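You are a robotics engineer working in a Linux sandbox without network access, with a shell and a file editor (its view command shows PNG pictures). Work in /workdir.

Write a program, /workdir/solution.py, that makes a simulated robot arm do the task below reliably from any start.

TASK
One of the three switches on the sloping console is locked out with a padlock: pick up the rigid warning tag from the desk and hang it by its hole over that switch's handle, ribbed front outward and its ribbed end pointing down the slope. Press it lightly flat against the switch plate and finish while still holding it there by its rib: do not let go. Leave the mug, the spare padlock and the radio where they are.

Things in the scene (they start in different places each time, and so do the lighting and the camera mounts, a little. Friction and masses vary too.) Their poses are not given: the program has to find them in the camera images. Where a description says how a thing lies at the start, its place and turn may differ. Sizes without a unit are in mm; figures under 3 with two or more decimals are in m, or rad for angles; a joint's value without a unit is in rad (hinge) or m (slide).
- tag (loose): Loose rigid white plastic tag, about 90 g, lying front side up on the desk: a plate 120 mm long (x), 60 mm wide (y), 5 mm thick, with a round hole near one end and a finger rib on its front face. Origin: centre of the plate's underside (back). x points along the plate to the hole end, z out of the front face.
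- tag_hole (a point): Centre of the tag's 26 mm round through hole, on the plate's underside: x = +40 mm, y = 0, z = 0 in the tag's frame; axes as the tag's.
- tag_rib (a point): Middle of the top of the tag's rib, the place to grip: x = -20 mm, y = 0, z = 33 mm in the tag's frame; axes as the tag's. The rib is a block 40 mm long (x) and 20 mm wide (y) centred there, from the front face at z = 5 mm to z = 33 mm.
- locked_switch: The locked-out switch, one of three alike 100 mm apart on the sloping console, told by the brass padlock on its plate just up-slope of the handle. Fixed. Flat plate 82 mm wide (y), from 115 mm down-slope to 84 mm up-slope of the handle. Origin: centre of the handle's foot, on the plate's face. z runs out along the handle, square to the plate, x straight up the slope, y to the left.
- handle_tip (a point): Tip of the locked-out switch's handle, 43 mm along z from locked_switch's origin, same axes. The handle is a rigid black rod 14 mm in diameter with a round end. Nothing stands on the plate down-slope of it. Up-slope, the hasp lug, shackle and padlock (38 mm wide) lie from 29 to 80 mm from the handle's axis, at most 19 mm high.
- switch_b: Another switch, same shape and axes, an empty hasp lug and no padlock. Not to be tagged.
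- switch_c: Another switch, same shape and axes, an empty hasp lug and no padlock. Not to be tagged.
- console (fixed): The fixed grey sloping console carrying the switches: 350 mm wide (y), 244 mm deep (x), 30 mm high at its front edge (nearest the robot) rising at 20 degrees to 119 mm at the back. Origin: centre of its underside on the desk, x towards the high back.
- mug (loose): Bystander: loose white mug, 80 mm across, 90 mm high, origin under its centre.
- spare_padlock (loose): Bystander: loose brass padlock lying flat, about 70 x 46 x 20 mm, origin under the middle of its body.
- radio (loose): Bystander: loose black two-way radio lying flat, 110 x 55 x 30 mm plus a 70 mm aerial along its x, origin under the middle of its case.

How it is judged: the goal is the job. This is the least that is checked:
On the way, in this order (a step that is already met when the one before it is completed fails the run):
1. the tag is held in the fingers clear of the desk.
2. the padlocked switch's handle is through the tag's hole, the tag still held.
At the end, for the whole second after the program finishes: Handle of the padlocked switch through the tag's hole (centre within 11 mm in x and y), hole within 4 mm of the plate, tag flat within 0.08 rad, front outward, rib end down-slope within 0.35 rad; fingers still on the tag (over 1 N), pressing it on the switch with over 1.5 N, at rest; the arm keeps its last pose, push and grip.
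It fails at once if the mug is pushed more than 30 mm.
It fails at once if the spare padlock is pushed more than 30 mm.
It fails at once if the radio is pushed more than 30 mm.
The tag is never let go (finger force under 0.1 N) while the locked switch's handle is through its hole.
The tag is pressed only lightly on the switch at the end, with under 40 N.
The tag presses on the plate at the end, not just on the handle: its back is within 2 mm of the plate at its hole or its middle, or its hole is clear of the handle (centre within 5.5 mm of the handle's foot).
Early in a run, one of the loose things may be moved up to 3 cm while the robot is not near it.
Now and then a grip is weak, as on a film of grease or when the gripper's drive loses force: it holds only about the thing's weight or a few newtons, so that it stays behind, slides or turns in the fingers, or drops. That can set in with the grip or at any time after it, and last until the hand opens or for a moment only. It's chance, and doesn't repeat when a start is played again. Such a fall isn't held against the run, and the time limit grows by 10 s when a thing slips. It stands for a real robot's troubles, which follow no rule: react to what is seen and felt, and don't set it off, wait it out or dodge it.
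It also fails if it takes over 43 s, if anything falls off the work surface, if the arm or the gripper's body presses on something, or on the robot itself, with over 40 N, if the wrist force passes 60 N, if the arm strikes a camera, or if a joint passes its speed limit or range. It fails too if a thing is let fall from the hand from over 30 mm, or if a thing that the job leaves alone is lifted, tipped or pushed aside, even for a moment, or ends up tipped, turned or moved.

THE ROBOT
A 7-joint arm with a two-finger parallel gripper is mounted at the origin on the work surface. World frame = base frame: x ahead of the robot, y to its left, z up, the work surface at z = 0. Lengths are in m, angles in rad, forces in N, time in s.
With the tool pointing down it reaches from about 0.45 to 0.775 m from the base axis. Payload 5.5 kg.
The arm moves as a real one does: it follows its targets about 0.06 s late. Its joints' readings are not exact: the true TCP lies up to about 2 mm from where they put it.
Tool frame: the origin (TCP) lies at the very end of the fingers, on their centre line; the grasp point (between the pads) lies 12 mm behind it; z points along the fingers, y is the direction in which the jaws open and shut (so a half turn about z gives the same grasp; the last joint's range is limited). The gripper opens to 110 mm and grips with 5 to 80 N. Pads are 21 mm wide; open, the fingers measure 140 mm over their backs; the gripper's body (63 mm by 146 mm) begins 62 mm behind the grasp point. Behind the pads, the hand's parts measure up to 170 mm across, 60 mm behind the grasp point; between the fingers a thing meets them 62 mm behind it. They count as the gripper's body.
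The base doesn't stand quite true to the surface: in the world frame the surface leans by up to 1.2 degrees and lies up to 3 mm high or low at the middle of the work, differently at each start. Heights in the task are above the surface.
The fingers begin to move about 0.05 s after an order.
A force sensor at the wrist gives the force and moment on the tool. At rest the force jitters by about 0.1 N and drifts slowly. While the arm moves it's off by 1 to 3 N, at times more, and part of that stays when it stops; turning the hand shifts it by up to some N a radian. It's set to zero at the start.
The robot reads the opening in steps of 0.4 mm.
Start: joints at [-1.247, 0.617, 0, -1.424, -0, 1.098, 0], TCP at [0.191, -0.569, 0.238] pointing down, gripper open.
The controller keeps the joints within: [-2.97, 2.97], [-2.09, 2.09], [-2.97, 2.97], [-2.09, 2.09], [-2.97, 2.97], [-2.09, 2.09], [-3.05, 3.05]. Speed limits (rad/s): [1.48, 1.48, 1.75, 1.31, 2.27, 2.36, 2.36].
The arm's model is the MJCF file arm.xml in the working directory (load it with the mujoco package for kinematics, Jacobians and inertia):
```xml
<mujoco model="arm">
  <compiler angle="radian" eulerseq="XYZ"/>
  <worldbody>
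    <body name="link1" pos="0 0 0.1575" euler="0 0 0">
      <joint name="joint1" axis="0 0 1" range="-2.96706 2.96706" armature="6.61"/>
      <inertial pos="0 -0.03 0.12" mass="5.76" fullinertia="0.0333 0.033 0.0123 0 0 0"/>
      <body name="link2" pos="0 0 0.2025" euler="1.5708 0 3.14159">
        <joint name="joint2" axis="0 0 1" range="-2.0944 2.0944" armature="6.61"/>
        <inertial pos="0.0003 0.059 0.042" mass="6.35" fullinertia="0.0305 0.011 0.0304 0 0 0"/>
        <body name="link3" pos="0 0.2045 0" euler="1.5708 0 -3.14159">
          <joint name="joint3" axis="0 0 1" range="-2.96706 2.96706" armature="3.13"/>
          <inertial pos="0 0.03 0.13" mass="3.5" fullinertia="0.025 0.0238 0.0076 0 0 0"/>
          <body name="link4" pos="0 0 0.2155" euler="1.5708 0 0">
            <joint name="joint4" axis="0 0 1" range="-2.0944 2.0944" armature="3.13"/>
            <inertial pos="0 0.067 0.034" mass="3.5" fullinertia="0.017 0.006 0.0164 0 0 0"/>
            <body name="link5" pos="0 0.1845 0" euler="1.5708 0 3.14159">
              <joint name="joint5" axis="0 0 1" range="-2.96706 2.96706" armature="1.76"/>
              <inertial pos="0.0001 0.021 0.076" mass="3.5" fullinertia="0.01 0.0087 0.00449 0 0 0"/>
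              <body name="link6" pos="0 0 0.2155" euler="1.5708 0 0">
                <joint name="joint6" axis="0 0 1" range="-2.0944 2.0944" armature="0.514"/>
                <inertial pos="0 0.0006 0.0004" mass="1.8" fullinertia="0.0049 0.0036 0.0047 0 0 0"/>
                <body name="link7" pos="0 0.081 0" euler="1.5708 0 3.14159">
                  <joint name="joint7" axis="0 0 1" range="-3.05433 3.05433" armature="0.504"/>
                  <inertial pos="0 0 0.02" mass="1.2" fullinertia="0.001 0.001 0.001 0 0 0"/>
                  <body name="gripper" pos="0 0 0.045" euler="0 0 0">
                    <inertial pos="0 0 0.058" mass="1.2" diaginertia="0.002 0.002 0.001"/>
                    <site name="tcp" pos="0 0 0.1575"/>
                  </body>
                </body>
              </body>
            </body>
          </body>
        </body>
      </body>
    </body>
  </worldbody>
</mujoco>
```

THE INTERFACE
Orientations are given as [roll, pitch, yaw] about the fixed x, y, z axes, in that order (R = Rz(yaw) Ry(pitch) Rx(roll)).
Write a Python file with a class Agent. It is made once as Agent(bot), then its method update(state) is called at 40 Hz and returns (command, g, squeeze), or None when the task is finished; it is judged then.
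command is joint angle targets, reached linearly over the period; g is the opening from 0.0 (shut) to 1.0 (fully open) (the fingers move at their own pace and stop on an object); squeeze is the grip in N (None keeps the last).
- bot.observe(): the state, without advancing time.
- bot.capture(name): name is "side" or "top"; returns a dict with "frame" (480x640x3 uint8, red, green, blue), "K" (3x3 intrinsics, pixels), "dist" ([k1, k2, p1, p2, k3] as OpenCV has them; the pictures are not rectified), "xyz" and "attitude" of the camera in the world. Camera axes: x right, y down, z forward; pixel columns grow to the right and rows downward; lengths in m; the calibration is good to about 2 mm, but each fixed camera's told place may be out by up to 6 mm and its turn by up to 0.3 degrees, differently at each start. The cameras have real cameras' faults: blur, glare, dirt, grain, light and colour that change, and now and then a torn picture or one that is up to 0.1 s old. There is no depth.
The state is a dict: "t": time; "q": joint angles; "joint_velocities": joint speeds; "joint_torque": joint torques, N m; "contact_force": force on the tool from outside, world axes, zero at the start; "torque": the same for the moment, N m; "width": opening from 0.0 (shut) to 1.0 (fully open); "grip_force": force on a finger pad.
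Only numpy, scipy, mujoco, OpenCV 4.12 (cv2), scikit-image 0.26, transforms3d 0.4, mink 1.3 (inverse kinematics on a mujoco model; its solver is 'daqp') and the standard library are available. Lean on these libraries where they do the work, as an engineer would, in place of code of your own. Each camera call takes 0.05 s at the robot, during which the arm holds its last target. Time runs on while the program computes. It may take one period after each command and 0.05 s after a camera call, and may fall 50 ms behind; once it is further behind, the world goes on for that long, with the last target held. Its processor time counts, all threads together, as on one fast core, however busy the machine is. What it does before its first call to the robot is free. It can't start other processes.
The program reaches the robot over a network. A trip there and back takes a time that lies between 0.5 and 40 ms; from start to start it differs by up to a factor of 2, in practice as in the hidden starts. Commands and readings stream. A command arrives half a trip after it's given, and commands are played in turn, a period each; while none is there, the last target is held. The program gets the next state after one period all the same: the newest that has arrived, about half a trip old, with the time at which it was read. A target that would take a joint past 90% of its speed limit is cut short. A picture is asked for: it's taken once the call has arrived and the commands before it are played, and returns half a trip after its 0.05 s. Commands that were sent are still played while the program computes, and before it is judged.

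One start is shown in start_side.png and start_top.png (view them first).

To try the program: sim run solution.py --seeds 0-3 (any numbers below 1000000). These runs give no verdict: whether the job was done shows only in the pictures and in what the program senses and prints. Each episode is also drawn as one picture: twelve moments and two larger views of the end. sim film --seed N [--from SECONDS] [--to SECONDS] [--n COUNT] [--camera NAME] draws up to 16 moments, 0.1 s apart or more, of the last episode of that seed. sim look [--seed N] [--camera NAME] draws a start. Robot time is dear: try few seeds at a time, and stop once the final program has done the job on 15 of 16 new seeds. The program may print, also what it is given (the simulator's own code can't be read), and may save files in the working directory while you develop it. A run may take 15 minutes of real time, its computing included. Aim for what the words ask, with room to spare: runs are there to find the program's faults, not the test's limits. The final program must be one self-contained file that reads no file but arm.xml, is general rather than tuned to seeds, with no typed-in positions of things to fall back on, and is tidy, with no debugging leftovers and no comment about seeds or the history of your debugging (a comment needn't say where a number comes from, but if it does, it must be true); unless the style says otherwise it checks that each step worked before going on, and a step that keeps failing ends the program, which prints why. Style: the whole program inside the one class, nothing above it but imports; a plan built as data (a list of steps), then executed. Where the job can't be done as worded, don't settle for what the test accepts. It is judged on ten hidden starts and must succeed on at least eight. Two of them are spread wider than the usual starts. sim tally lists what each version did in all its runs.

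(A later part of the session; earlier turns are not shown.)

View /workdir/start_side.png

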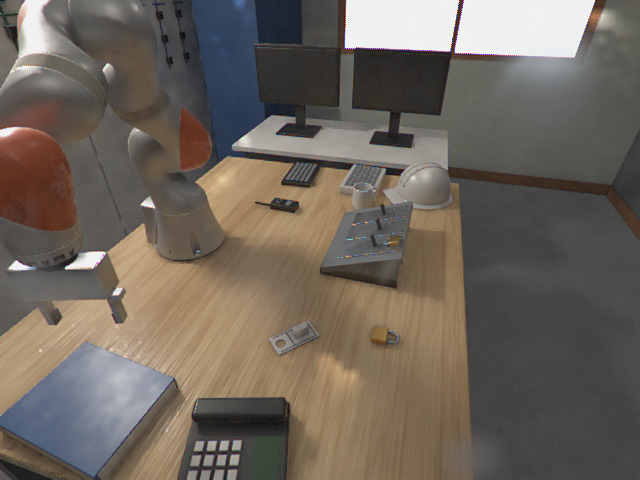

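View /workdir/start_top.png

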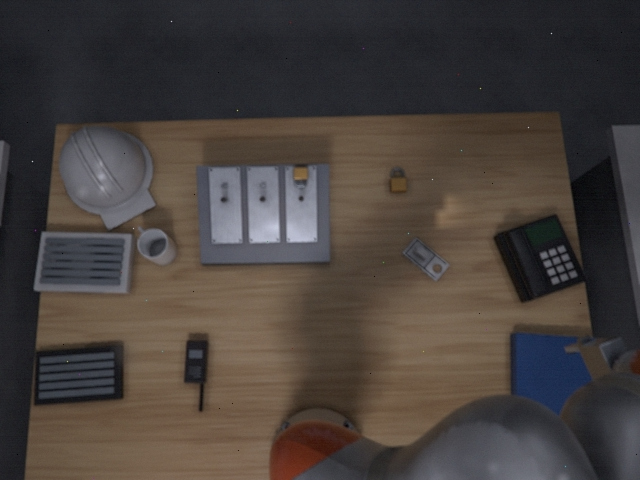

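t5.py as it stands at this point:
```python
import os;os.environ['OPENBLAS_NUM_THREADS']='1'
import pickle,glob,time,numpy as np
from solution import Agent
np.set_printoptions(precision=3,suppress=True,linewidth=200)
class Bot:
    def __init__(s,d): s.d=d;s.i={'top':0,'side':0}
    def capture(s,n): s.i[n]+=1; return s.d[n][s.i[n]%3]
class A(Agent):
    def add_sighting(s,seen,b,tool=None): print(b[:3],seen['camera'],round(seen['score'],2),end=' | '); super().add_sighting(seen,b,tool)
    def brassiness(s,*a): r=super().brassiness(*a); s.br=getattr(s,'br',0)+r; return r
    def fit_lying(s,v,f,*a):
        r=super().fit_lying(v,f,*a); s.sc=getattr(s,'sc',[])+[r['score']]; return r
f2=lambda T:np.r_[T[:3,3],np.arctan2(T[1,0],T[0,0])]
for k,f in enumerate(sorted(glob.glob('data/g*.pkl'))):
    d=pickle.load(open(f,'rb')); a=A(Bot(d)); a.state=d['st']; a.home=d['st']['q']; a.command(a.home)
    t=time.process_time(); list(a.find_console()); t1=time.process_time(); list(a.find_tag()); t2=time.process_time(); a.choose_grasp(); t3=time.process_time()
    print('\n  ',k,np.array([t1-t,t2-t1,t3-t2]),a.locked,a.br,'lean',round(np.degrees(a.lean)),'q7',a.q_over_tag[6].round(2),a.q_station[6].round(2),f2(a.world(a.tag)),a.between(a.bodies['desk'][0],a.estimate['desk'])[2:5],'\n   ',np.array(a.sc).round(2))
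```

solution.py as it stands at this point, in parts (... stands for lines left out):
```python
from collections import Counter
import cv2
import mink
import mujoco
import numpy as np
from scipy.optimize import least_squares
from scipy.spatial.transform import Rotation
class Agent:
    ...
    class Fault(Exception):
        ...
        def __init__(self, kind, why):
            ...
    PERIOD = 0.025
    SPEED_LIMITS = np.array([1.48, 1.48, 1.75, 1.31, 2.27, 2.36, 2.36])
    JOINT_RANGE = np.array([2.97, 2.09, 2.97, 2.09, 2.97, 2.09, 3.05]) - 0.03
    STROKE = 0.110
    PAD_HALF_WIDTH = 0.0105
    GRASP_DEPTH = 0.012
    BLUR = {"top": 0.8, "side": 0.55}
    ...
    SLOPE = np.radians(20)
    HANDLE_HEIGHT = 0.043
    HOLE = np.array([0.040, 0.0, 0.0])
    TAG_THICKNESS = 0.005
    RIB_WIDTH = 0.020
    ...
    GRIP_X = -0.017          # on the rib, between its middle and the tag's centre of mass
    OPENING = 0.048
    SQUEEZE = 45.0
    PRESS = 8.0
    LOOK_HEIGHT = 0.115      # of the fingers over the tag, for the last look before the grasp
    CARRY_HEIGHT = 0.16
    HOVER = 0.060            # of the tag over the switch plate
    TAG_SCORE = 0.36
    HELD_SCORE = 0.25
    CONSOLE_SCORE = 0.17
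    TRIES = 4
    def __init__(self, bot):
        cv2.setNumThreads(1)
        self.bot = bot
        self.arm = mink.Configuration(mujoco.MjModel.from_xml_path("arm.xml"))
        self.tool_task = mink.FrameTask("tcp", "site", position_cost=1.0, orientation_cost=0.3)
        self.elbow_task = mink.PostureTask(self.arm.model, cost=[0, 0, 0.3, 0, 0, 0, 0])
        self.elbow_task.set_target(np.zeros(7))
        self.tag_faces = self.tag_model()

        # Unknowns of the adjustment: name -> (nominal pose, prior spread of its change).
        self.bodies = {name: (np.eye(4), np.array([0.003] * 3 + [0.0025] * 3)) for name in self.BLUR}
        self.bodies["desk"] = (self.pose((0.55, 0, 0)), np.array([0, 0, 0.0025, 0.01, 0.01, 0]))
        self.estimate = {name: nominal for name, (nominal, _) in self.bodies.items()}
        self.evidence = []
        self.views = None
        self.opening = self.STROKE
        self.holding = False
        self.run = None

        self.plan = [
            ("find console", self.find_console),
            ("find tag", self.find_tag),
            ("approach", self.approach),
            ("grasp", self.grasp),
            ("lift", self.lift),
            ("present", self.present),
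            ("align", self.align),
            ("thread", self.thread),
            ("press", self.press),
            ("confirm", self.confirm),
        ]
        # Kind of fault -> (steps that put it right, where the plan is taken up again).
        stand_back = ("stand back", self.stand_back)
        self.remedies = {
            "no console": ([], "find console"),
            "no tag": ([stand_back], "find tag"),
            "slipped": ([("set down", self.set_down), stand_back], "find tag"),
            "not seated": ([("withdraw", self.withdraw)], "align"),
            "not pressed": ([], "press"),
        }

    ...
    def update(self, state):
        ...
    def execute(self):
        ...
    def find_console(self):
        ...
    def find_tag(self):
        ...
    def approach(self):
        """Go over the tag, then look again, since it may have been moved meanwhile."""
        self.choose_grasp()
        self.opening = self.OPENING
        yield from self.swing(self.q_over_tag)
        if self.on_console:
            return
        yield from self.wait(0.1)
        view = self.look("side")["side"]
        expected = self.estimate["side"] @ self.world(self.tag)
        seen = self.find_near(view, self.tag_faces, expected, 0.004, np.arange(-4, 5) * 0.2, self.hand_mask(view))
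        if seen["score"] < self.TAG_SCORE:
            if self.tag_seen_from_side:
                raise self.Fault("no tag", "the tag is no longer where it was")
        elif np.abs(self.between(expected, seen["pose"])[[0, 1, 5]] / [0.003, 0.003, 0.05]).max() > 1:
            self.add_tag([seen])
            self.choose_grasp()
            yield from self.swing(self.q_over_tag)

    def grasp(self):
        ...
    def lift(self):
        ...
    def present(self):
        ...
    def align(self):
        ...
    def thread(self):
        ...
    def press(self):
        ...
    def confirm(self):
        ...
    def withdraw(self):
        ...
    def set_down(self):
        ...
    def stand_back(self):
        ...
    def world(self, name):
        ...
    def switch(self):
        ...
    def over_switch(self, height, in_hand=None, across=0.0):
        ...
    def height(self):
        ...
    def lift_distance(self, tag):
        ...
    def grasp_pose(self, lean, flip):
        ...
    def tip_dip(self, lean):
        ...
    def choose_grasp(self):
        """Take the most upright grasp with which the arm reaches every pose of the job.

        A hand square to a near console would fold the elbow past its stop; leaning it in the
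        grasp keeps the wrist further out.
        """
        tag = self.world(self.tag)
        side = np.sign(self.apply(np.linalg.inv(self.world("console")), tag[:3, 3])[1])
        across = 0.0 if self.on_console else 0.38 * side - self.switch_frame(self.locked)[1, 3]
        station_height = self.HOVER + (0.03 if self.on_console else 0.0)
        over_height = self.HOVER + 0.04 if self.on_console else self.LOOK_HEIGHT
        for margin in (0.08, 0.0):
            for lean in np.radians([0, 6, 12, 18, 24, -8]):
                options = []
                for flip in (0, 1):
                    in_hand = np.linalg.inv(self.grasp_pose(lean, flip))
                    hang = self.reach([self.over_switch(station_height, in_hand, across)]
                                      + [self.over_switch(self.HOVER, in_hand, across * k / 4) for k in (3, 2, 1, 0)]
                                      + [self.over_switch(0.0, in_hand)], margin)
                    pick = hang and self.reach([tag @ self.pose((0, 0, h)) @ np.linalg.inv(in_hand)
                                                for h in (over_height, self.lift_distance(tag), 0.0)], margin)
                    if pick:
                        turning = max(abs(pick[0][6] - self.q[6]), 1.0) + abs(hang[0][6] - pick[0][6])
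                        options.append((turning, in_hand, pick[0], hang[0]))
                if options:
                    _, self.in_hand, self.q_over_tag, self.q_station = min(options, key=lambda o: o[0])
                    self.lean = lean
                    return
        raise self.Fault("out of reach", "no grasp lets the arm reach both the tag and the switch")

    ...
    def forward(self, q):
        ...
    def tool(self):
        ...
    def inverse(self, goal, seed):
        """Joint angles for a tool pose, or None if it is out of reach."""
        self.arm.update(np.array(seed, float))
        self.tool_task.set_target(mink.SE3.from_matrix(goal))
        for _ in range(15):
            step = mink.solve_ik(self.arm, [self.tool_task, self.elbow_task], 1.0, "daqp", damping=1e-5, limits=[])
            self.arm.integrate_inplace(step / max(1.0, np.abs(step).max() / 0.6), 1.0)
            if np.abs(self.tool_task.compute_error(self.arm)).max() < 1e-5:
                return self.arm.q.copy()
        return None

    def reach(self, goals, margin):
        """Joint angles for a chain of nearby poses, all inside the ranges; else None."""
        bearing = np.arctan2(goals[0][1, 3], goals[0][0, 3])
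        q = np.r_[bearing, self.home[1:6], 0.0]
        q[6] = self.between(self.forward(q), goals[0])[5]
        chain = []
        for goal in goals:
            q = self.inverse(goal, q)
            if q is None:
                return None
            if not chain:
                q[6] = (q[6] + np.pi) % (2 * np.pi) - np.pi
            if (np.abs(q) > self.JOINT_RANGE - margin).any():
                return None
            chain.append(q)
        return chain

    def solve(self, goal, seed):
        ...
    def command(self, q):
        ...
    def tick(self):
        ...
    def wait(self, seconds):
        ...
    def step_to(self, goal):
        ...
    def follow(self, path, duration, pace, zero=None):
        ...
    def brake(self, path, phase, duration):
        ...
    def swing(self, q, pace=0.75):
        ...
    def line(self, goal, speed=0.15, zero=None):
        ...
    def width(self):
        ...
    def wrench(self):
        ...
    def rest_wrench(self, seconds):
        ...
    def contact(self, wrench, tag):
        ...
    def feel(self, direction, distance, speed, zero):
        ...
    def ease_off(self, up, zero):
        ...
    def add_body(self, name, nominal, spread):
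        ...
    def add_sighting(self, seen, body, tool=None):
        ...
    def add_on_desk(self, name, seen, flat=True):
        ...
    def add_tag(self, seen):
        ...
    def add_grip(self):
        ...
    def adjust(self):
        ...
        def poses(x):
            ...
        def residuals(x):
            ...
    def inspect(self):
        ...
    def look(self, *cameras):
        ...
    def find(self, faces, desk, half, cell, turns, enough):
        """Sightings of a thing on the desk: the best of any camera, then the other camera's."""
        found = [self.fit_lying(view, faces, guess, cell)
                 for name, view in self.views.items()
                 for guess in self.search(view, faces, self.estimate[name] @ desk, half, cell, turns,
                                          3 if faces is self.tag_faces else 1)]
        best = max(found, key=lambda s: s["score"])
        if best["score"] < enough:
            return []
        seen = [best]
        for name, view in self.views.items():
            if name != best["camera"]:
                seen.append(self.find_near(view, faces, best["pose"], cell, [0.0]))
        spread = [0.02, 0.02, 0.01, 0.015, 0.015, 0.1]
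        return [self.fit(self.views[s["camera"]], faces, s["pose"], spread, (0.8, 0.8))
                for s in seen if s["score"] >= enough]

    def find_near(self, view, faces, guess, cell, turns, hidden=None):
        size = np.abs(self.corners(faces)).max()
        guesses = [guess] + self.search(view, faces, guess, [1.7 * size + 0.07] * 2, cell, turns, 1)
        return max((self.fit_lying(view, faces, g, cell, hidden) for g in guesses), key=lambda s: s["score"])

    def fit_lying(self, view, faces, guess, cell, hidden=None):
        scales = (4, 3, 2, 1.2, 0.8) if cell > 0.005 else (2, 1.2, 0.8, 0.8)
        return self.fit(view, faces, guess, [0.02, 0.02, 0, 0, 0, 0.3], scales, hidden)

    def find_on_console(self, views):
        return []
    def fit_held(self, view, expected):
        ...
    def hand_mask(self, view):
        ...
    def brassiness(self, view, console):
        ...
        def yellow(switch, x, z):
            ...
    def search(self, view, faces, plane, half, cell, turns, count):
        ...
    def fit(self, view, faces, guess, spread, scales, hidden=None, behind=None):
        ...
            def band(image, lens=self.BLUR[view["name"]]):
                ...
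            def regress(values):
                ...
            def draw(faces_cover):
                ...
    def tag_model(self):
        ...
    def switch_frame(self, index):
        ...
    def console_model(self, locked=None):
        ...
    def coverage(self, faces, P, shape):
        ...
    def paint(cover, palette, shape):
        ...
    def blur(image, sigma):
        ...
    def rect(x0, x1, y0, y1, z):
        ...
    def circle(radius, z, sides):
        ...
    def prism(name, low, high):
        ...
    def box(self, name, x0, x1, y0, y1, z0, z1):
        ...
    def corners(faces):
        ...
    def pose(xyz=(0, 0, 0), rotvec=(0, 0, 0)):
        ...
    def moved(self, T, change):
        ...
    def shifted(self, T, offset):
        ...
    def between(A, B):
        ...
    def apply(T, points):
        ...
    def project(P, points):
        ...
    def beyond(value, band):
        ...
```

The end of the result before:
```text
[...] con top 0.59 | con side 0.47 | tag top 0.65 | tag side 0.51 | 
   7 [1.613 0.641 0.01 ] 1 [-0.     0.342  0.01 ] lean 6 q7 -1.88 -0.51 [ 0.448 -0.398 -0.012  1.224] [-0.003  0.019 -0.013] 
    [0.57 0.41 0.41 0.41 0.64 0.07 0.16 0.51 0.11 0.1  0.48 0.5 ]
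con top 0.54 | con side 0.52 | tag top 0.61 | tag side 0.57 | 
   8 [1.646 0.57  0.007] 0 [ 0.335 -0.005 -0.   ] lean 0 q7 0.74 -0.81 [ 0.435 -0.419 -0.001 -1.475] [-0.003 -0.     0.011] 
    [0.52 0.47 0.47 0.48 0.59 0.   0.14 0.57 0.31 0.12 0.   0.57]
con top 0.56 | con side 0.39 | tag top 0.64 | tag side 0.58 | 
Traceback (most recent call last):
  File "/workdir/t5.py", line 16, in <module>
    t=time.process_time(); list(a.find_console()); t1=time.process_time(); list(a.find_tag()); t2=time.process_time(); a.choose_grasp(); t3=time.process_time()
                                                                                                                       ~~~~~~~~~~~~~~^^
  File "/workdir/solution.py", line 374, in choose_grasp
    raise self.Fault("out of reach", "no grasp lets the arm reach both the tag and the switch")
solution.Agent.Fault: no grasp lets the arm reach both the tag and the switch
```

```bash
cd /workdir; python3 - <<'E'
s=open('solution.py').read()
s=s.replace("""        self.elbow_task.set_target(np.zeros(7))
""","")
s=s.replace('''        """Joint angles for a tool pose, or None if it is out of reach."""
        self.arm.update(np.array(seed, float))
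''','''        """Joint angles for a tool pose with the seed's elbow swivel, or None if out of reach."""
        self.arm.update(np.array(seed, float))
        self.elbow_task.set_target_from_configuration(self.arm)
''')
s=s.replace('''    def reach(self, goals, margin):
        """Joint angles for a chain of nearby poses, all inside the ranges; else None."""
        bearing = np.arctan2(goals[0][1, 3], goals[0][0, 3])
        q = np.r_[bearing, self.home[1:6], 0.0]
''','''    def reach(self, goals, margin, swivel=0.0):
        """Joint angles for a chain of nearby poses, all inside the ranges; else None."""
        bearing = np.arctan2(goals[0][1, 3], goals[0][0, 3])
        q = np.r_[bearing - 0.7 * swivel, self.home[1], swivel, self.home[3:6], 0.0]
''')
a=s.index("        for margin in (0.08, 0.0):"); b=s.index('        raise self.Fault("out of reach", "no grasp')
s=s[:a]+'''        for margin in (0.05, 0.01):
            for lean in np.radians([0, 5, 10, 15, 20, 25, 30, -8]):
                options = []
                for flip in (0, 1):
                    in_hand = np.linalg.inv(self.grasp_pose(lean, flip))
                    hang = self.reach([self.over_switch(station_height, in_hand, across)]
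                                      + [self.over_switch(self.HOVER, in_hand, across * k / 4) for k in (3, 2, 1, 0)]
                                      + [self.over_switch(0.0, in_hand)], margin)
                    picks = [tag @ self.pose((0, 0, height)) @ np.linalg.inv(in_hand)
                             for height in (over_height, self.lift_distance(tag), 0.0)]
                    # Swivelling the elbow bridges the gap in the last joint's range.
                    for swivel in (0.0, 0.6, -0.6) if hang else ():
                        pick = self.reach(picks, margin, swivel)
                        if pick:
                            turning = max(abs(pick[0][6] - self.q[6]), 1.0) + abs(hang[0][6] - pick[0][6])
                            options.append((turning + abs(swivel), in_hand, pick[0], hang[0]))
                if options:
                    _, self.in_hand, self.q_over_tag, self.q_station = min(options, key=lambda o: o[0])
                    return
'''+s[b:]
open('solution.py','w').write(s)
E
sed -i "s/round(np.degrees(a.lean))/round(np.degrees(np.arccos(-a.in_hand[2,2])))/" t5.py
python3 -m cProfile -s tottime t5.py > out.txt; grep -A1 '^con' out.txt | grep -v '^--' | tail -24; grep -A22 tottime out.txt
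```

```text
con top 0.54 | con side 0.52 | tag top 0.61 | tag side 0.57 | 
   8 [1.966 0.758 0.026] 0 [ 0.335 -0.005 -0.   ] lean 0 q7 0.74 -0.81 [ 0.435 -0.419 -0.001 -1.475] [-0.003 -0.     0.011] 
con top 0.56 | con side 0.39 | tag top 0.64 | tag side 0.58 | 
   9 [1.708 0.735 0.026] 1 [-0.008  0.531  0.001] lean 0 q7 -2.75 -0.83 [ 0.48  -0.203 -0.004  2.745] [-0.002  0.012  0.008] 
con top 0.61 | con side 0.3 | tag top 0.63 | tag side 0.5 | 
   10 [1.631 0.669 0.066] 1 [0.041 0.786 0.024] lean 20 q7 0.94 -0.66 [ 0.56  -0.242 -0.001 -1.659] [-0.     0.003 -0.004] 
con top 0.43 | con side 0.35 | tag side 0.56 | tag top 0.42 | 
   11 [1.55  0.751 0.043] 2 [0.011 0.011 0.522] lean 15 q7 1.16 -0.29 [ 0.465 -0.239  0.003 -2.397] [ 0.001 -0.013 -0.009] 
con top 0.56 | con side 0.51 | tag side 0.65 | tag top 0.59 | 
   12 [1.527 0.74  0.027] 0 [0.656 0.026 0.011] lean 5 q7 1.03 -0.42 [ 0.53  -0.401  0.002 -1.733] [-0.001 -0.008 -0.006] 
con top 0.6 | con side 0.37 | tag top 0.66 | tag side 0.57 | 
   13 [1.4   0.718 0.02 ] 0 [ 0.561 -0.001  0.013] lean 0 q7 1.15 -0.64 [ 0.592 -0.338 -0.007 -1.657] [-0.003  0.013  0.005] 
con side 0.47 | con top 0.31 | tag top 0.69 | tag side 0.61 | 
   14 [1.884 0.845 0.033] 1 [0.026 0.68  0.02 ] lean 0 q7 -0.36 2.2 [ 0.481 -0.435 -0.001  2.782] [-0.003 -0.002  0.008] 
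con side 0.55 | con top 0.46 | tag top 0.6 | tag side 0.57 | 
   15 [1.76  0.764 0.041] 1 [-0.005  0.669  0.026] lean 5 q7 -0.91 -0.78 [ 0.462 -0.29  -0.007  0.413] [-0.004  0.013  0.012] 
con top 0.53 | con side 0.46 | tag top 0.62 | tag side 0.53 | 
   16 [1.651 0.716 0.023] 0 [ 0.697  0.017 -0.005] lean 0 q7 -2.16 -0.76 [ 0.548 -0.24   0.     2.104] [-0.001 -0.004  0.004] 
con top 0.63 | con side 0.53 | tag top 0.57 | tag side 0.53 | 
   17 [1.651 0.811 0.041] 2 [-0.005 -0.005  0.526] lean 0 q7 0.26 -0.85 [ 0.452 -0.355 -0.008 -0.944] [-0.001  0.016 -0.007] 
con top 0.41 | con side 0.38 | tag top 0.53 | tag side 0.51 | 
   18 [1.806 0.764 0.07 ] 2 [0.031 0.042 0.432] lean 20 q7 -0.82 -0.65 [ 0.426 -0.396 -0.003  0.344] [ 0.001  0.008 -0.01 ] 
con top 0.53 | con side 0.51 | tag top 0.68 | tag side 0.48 | 
   19 [1.855 0.779 0.069] 0 [0.745 0.    0.005] lean 30 q7 0.65 -0.19 [ 0.575 -0.23  -0.006 -1.328] [-0.004  0.01  -0.011] 
   ncalls  tottime  percall  cumtime  percall filename:lineno(function)
     7880    9.233    0.001   14.530    0.002 solution.py:829(coverage)
    27400    6.786    0.000    6.786    0.000 {GaussianBlur}
     9200    4.631    0.001    5.225    0.001 solution.py:857(paint)
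     7440    4.457    0.001   10.535    0.001 solution.py:749(band)
     1760    4.282    0.002    4.282    0.002 {matchTemplate}
   201129    2.967    0.000    2.967    0.000 {method 'astype' of 'numpy.ndarray' objects}
       20    2.334    0.117    5.314    0.266 solution.py:602(look)
      360    1.900    0.005   35.950    0.100 solution.py:715(fit)
   304143    1.668    0.000    1.668    0.000 {method 'reduce' of 'numpy.ufunc' objects}
     4320    1.667    0.000    2.173    0.001 solution.py:757(regress)
   148200    1.619    0.000    1.619    0.000 solution.py:918(project)
     6120    1.056    0.000    4.748    0.001 solution.py:770(draw)
    94040    0.787    0.000    0.787    0.000 _methods.py:98(_clip)
       20    0.629    0.031    0.629    0.031 {built-in method _pickle.load}
    16432    0.597    0.000    0.597    0.000 {Rodrigues}
   188280    0.497    0.000    0.497    0.000 {built-in method numpy.arange}
    60236    0.492    0.000    0.492    0.000 {method 'reshape' of 'numpy.ndarray' objects}
     1320    0.350    0.000    0.364    0.000 _shape_base_impl.py:676(dstack)
    11340    0.302    0.000    0.302    0.000 {convexHull}
      120    0.300    0.002    9.398    0.078 solution.py:683(search)
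     5640    0.292    0.000    0.517    0.000 _linalg.py:382(solve)
     1320    0.284    0.000    0.300    0.000 shape_base.py:295(hstack)
```

```bash
cd /workdir; python3 - <<'E'
s=open('solution.py').read()
a=s.index("    def find_near(");b=s.index("    def fit_lying")
s=s[:a]+'''    def find_near(self, view, faces, guess, cell, turns, enough, hidden=None):
        """Fit from a guess; unless that clearly succeeds, search a few centimetres around it."""
        seen = self.fit_lying(view, faces, guess, cell, hidden)
        if seen["score"] > enough + 0.1:
            return seen
        half = [1.7 * np.abs(self.corners(faces)).max() + 0.07] * 2
        others = [self.fit_lying(view, faces, g, cell, hidden) for g in self.search(view, faces, guess, half, cell, turns, 2)]
        return max([seen] + others, key=lambda s: s["score"])

'''+s[b:]
s=s.replace('best["pose"], cell, [0.0]))','best["pose"], cell, [0.0], enough))')
s=s.replace("np.arange(-4, 5) * 0.2, self.hand_mask(view))","np.arange(-4, 5) * 0.2,\n                              self.TAG_SCORE, self.hand_mask(view))")
open('solution.py','w').write(s)
E
cat > hooks.py <<'E'

import pickle, time
np.set_printoptions(precision=1,suppress=True,linewidth=200)
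Base=Agent
class Agent(Base):
    def __init__(s,bot):
        super().__init__(bot); s.log=[]; s.pics=[]; s.cur=''; s.line_=[]
        def wrap(n,f):
            def g():
                s.cur=n; s.line_.append(f"{n}@{s.state['t']:.1f}")
                yield from s.before(n)
                yield from f()
            return (n,g)
        s.plan=[wrap(*p) for p in s.plan]
        s.remedies={k:([wrap(*p) for p in r],n) for k,(r,n) in s.remedies.items()}
    def before(s,n):
        if n=='thread': s.t0=s.target
        if n=='confirm':
            h=s.between(s.over_switch(0.0)@s.estimate[s.grip],s.tool()@s.estimate[s.grip])*1e3
            print('seat vs plan',h,'F,cop',*[x*k for x,k in zip(s.contact(s.wrench()-s.free_wrench,s.tool()@s.estimate[s.grip]),(1,1e3))],'lean',round(np.degrees(np.arccos(-s.in_hand[2,2]))),'sw',s.locked)
        return; yield
    def fit_held(s,view,exp):
        r=super().fit_held(view,exp)
        print(s.cur,'held score %.2f'%r['score'],s.between(exp,r['pose'])*1e3)
        s.pics.append(dict(cur=s.cur,view=dict(view,image=view['image'].clip(0,255).astype(np.uint8)),exp=exp,r=r,mask=s.hand_mask(view),sw=s.estimate['side']@s.switch()))
        return r
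    def find_near(s,view,*a):
        r=super().find_near(view,*a)
        if s.cur=='approach':
            print('relook %.2f'%r['score'],s.between(a[1],r['pose'])*1e3)
            s.pics.append(dict(cur=s.cur,view=dict(view,image=view['image'].clip(0,255).astype(np.uint8)),exp=a[1],r=r,mask=s.hand_mask(view)))
        return r
    def look(s,*c):
        v=super().look(*c)
        if len(c)==2: s.looks=getattr(s,'looks',[])+[{k:dict(w,image=w['image'].clip(0,255).astype(np.uint8)) for k,w in v.items()}]
        return v
    def update(s,st):
        r=super().update(st)
        s.log.append((st['t'],s.cur,s.target[:3,3].copy(),s.tool()[:3,3],s.wrench(),st['width'],st['grip_force'],s.tool()))
        if r is None or (st['t']>41 and len(s.log)%80==0):
            print(' '.join(s.line_))
            pickle.dump(dict(log=s.log,pics=s.pics,looks=s.looks,est=s.estimate,locked=s.locked),open('data/r%d.pkl'%int(time.time()*1000),'wb'))
        return r
E
cat > pl.py <<'E'
import pickle,glob,sys,numpy as np,cv2
from solution import Agent
a=Agent(None)
def load(i): return pickle.load(open(sorted(glob.glob('data/r*.pkl'))[i],'rb'))
def table(d,names,every=1):
    for t,c,tg,to,w,wd,g,_ in d['log'][::every]:
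        if c in names: print('%.2f %s'%(t,c),np.round(tg*1e3,1),np.round((to-tg)*1e3,2),w[:3].round(1),(w[3:]*1e3).round(),round(wd*110,1),round(g,1))
def pics(d,over=True):
    out=[]
    for p in d['pics']:
        v=p['view'];c=a.project(v['P']@p['exp'],np.zeros(3)).astype(int);lo=np.maximum(c-45,0)
        im=cv2.resize(v['image'][lo[1]:lo[1]+90,lo[0]:lo[0]+90],(450,450),interpolation=cv2.INTER_CUBIC)
        m=cv2.resize(p['mask'][lo[1]:lo[1]+90,lo[0]:lo[0]+90],(450,450),interpolation=cv2.INTER_NEAREST)
        cv2.drawContours(im,cv2.findContours(m,1,1)[0],-1,(0,0,255),1)
        for o in (a.rect(-.06,.06,-.03,.03,.005),a.circle(.013,.005,14)+a.HOLE):
            cv2.polylines(im,[((a.project(v['P']@p['r']['pose'],o)-lo+.5)*5-.5).round().astype(np.int32)],True,(0,255,0),1)
        cv2.putText(im,p['cur']+' %.2f'%p['r']['score'],(5,20),0,.6,(255,0,0),2);out.append(im)
    return out
if __name__=='__main__':
    I=sum([pics(load(int(i))) for i in sys.argv[1:]],[]); I+=[I[0]*0]*(-len(I)%4)
    cv2.imwrite('o.png',np.vstack([np.hstack(I[i:i+4]) for i in range(0,len(I),4)])[...,::-1])
E
cat solution.py hooks.py > dev.py; sim run dev.py --seeds 0-1; ls pics
```

```text
seed 0: stopped at 43.00 s: out of time (43.0 s, 1.62 s of it while the program computed)
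  peaks (forces smoothed over 0.04 s; joint_speed as a share of its limit): {'wrist_N': 15.13, 'joint_speed': 0.75}
  printed:
    relook 0.59 [-0.2  0.3  0.  -0.   0.  -5.6]
    present held score 0.37 [ 2.  -1.   2.  -1.6 14.1  1. ]
    align held score 0.27 [ -0.8   0.   -5.9  -0.3 -84.2  -0.1]
    22.2 s, press: the tag does not settle flat on the plate
    align held score 0.18 [  1.5   0.1  -2.3   0.1 -92.9   0.1]
    33.6 s, press: the tag does not settle flat on the plate
    align held score 0.15 [ 0.8  1.2  1.1 -0.2 -9.7 -0.7]
    find console@0.0 find tag@0.0 approach@1.2 grasp@2.6 lift@6.9 present@8.2 align@10.5 thread@13.2 press@15.0 withdraw@22.2 align@23.4 thread@24.6 press@26.4 withdraw@33.6 align@34.8 thread@36.0 press@37.8
seed 1: ran (18.36 s, 1.1 s of it while the program computed)
  peaks (forces smoothed over 0.04 s; joint_speed as a share of its limit): {'wrist_N': 24.17, 'joint_speed': 0.73}
  printed:
    relook 0.56 [ 0.2 -0.3 -0.   0.   0.   2.2]
    present held score 0.56 [ 0.8 -0.3  2.6  0.9 16.  -1.5]
    align held score 0.25 [  2.    0.2  -1.3  -0.9 -33.7  -0.2]
    seat vs plan [ 0.  -0.   2.9  0.7  2.6  0. ] F,cop [-1.6 -0.6  7.7] [-20.3   9. ] lean 0 sw 0
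    confirm held score 0.28 [ 1.   0.3 -1.7 -0.3  2.   0.2]
    17.0 s: the tag hangs on the locked switch and is held against its plate
    find console@0.0 find tag@0.0 approach@0.8 grasp@2.2 lift@6.5 present@7.8 align@8.7 thread@11.9 press@13.7 confirm@16.3
seed 0 drawn, picture: /workdir/pics/film_22_0.png
seed 1 drawn, picture: /workdir/pics/film_22_1.png
2 run
film_22_0.png
film_22_1.png
look_1.png
look_2.png
look_3.png
look_4.png
look_5.png
look_6.png
look_7.png
look_8.png
```

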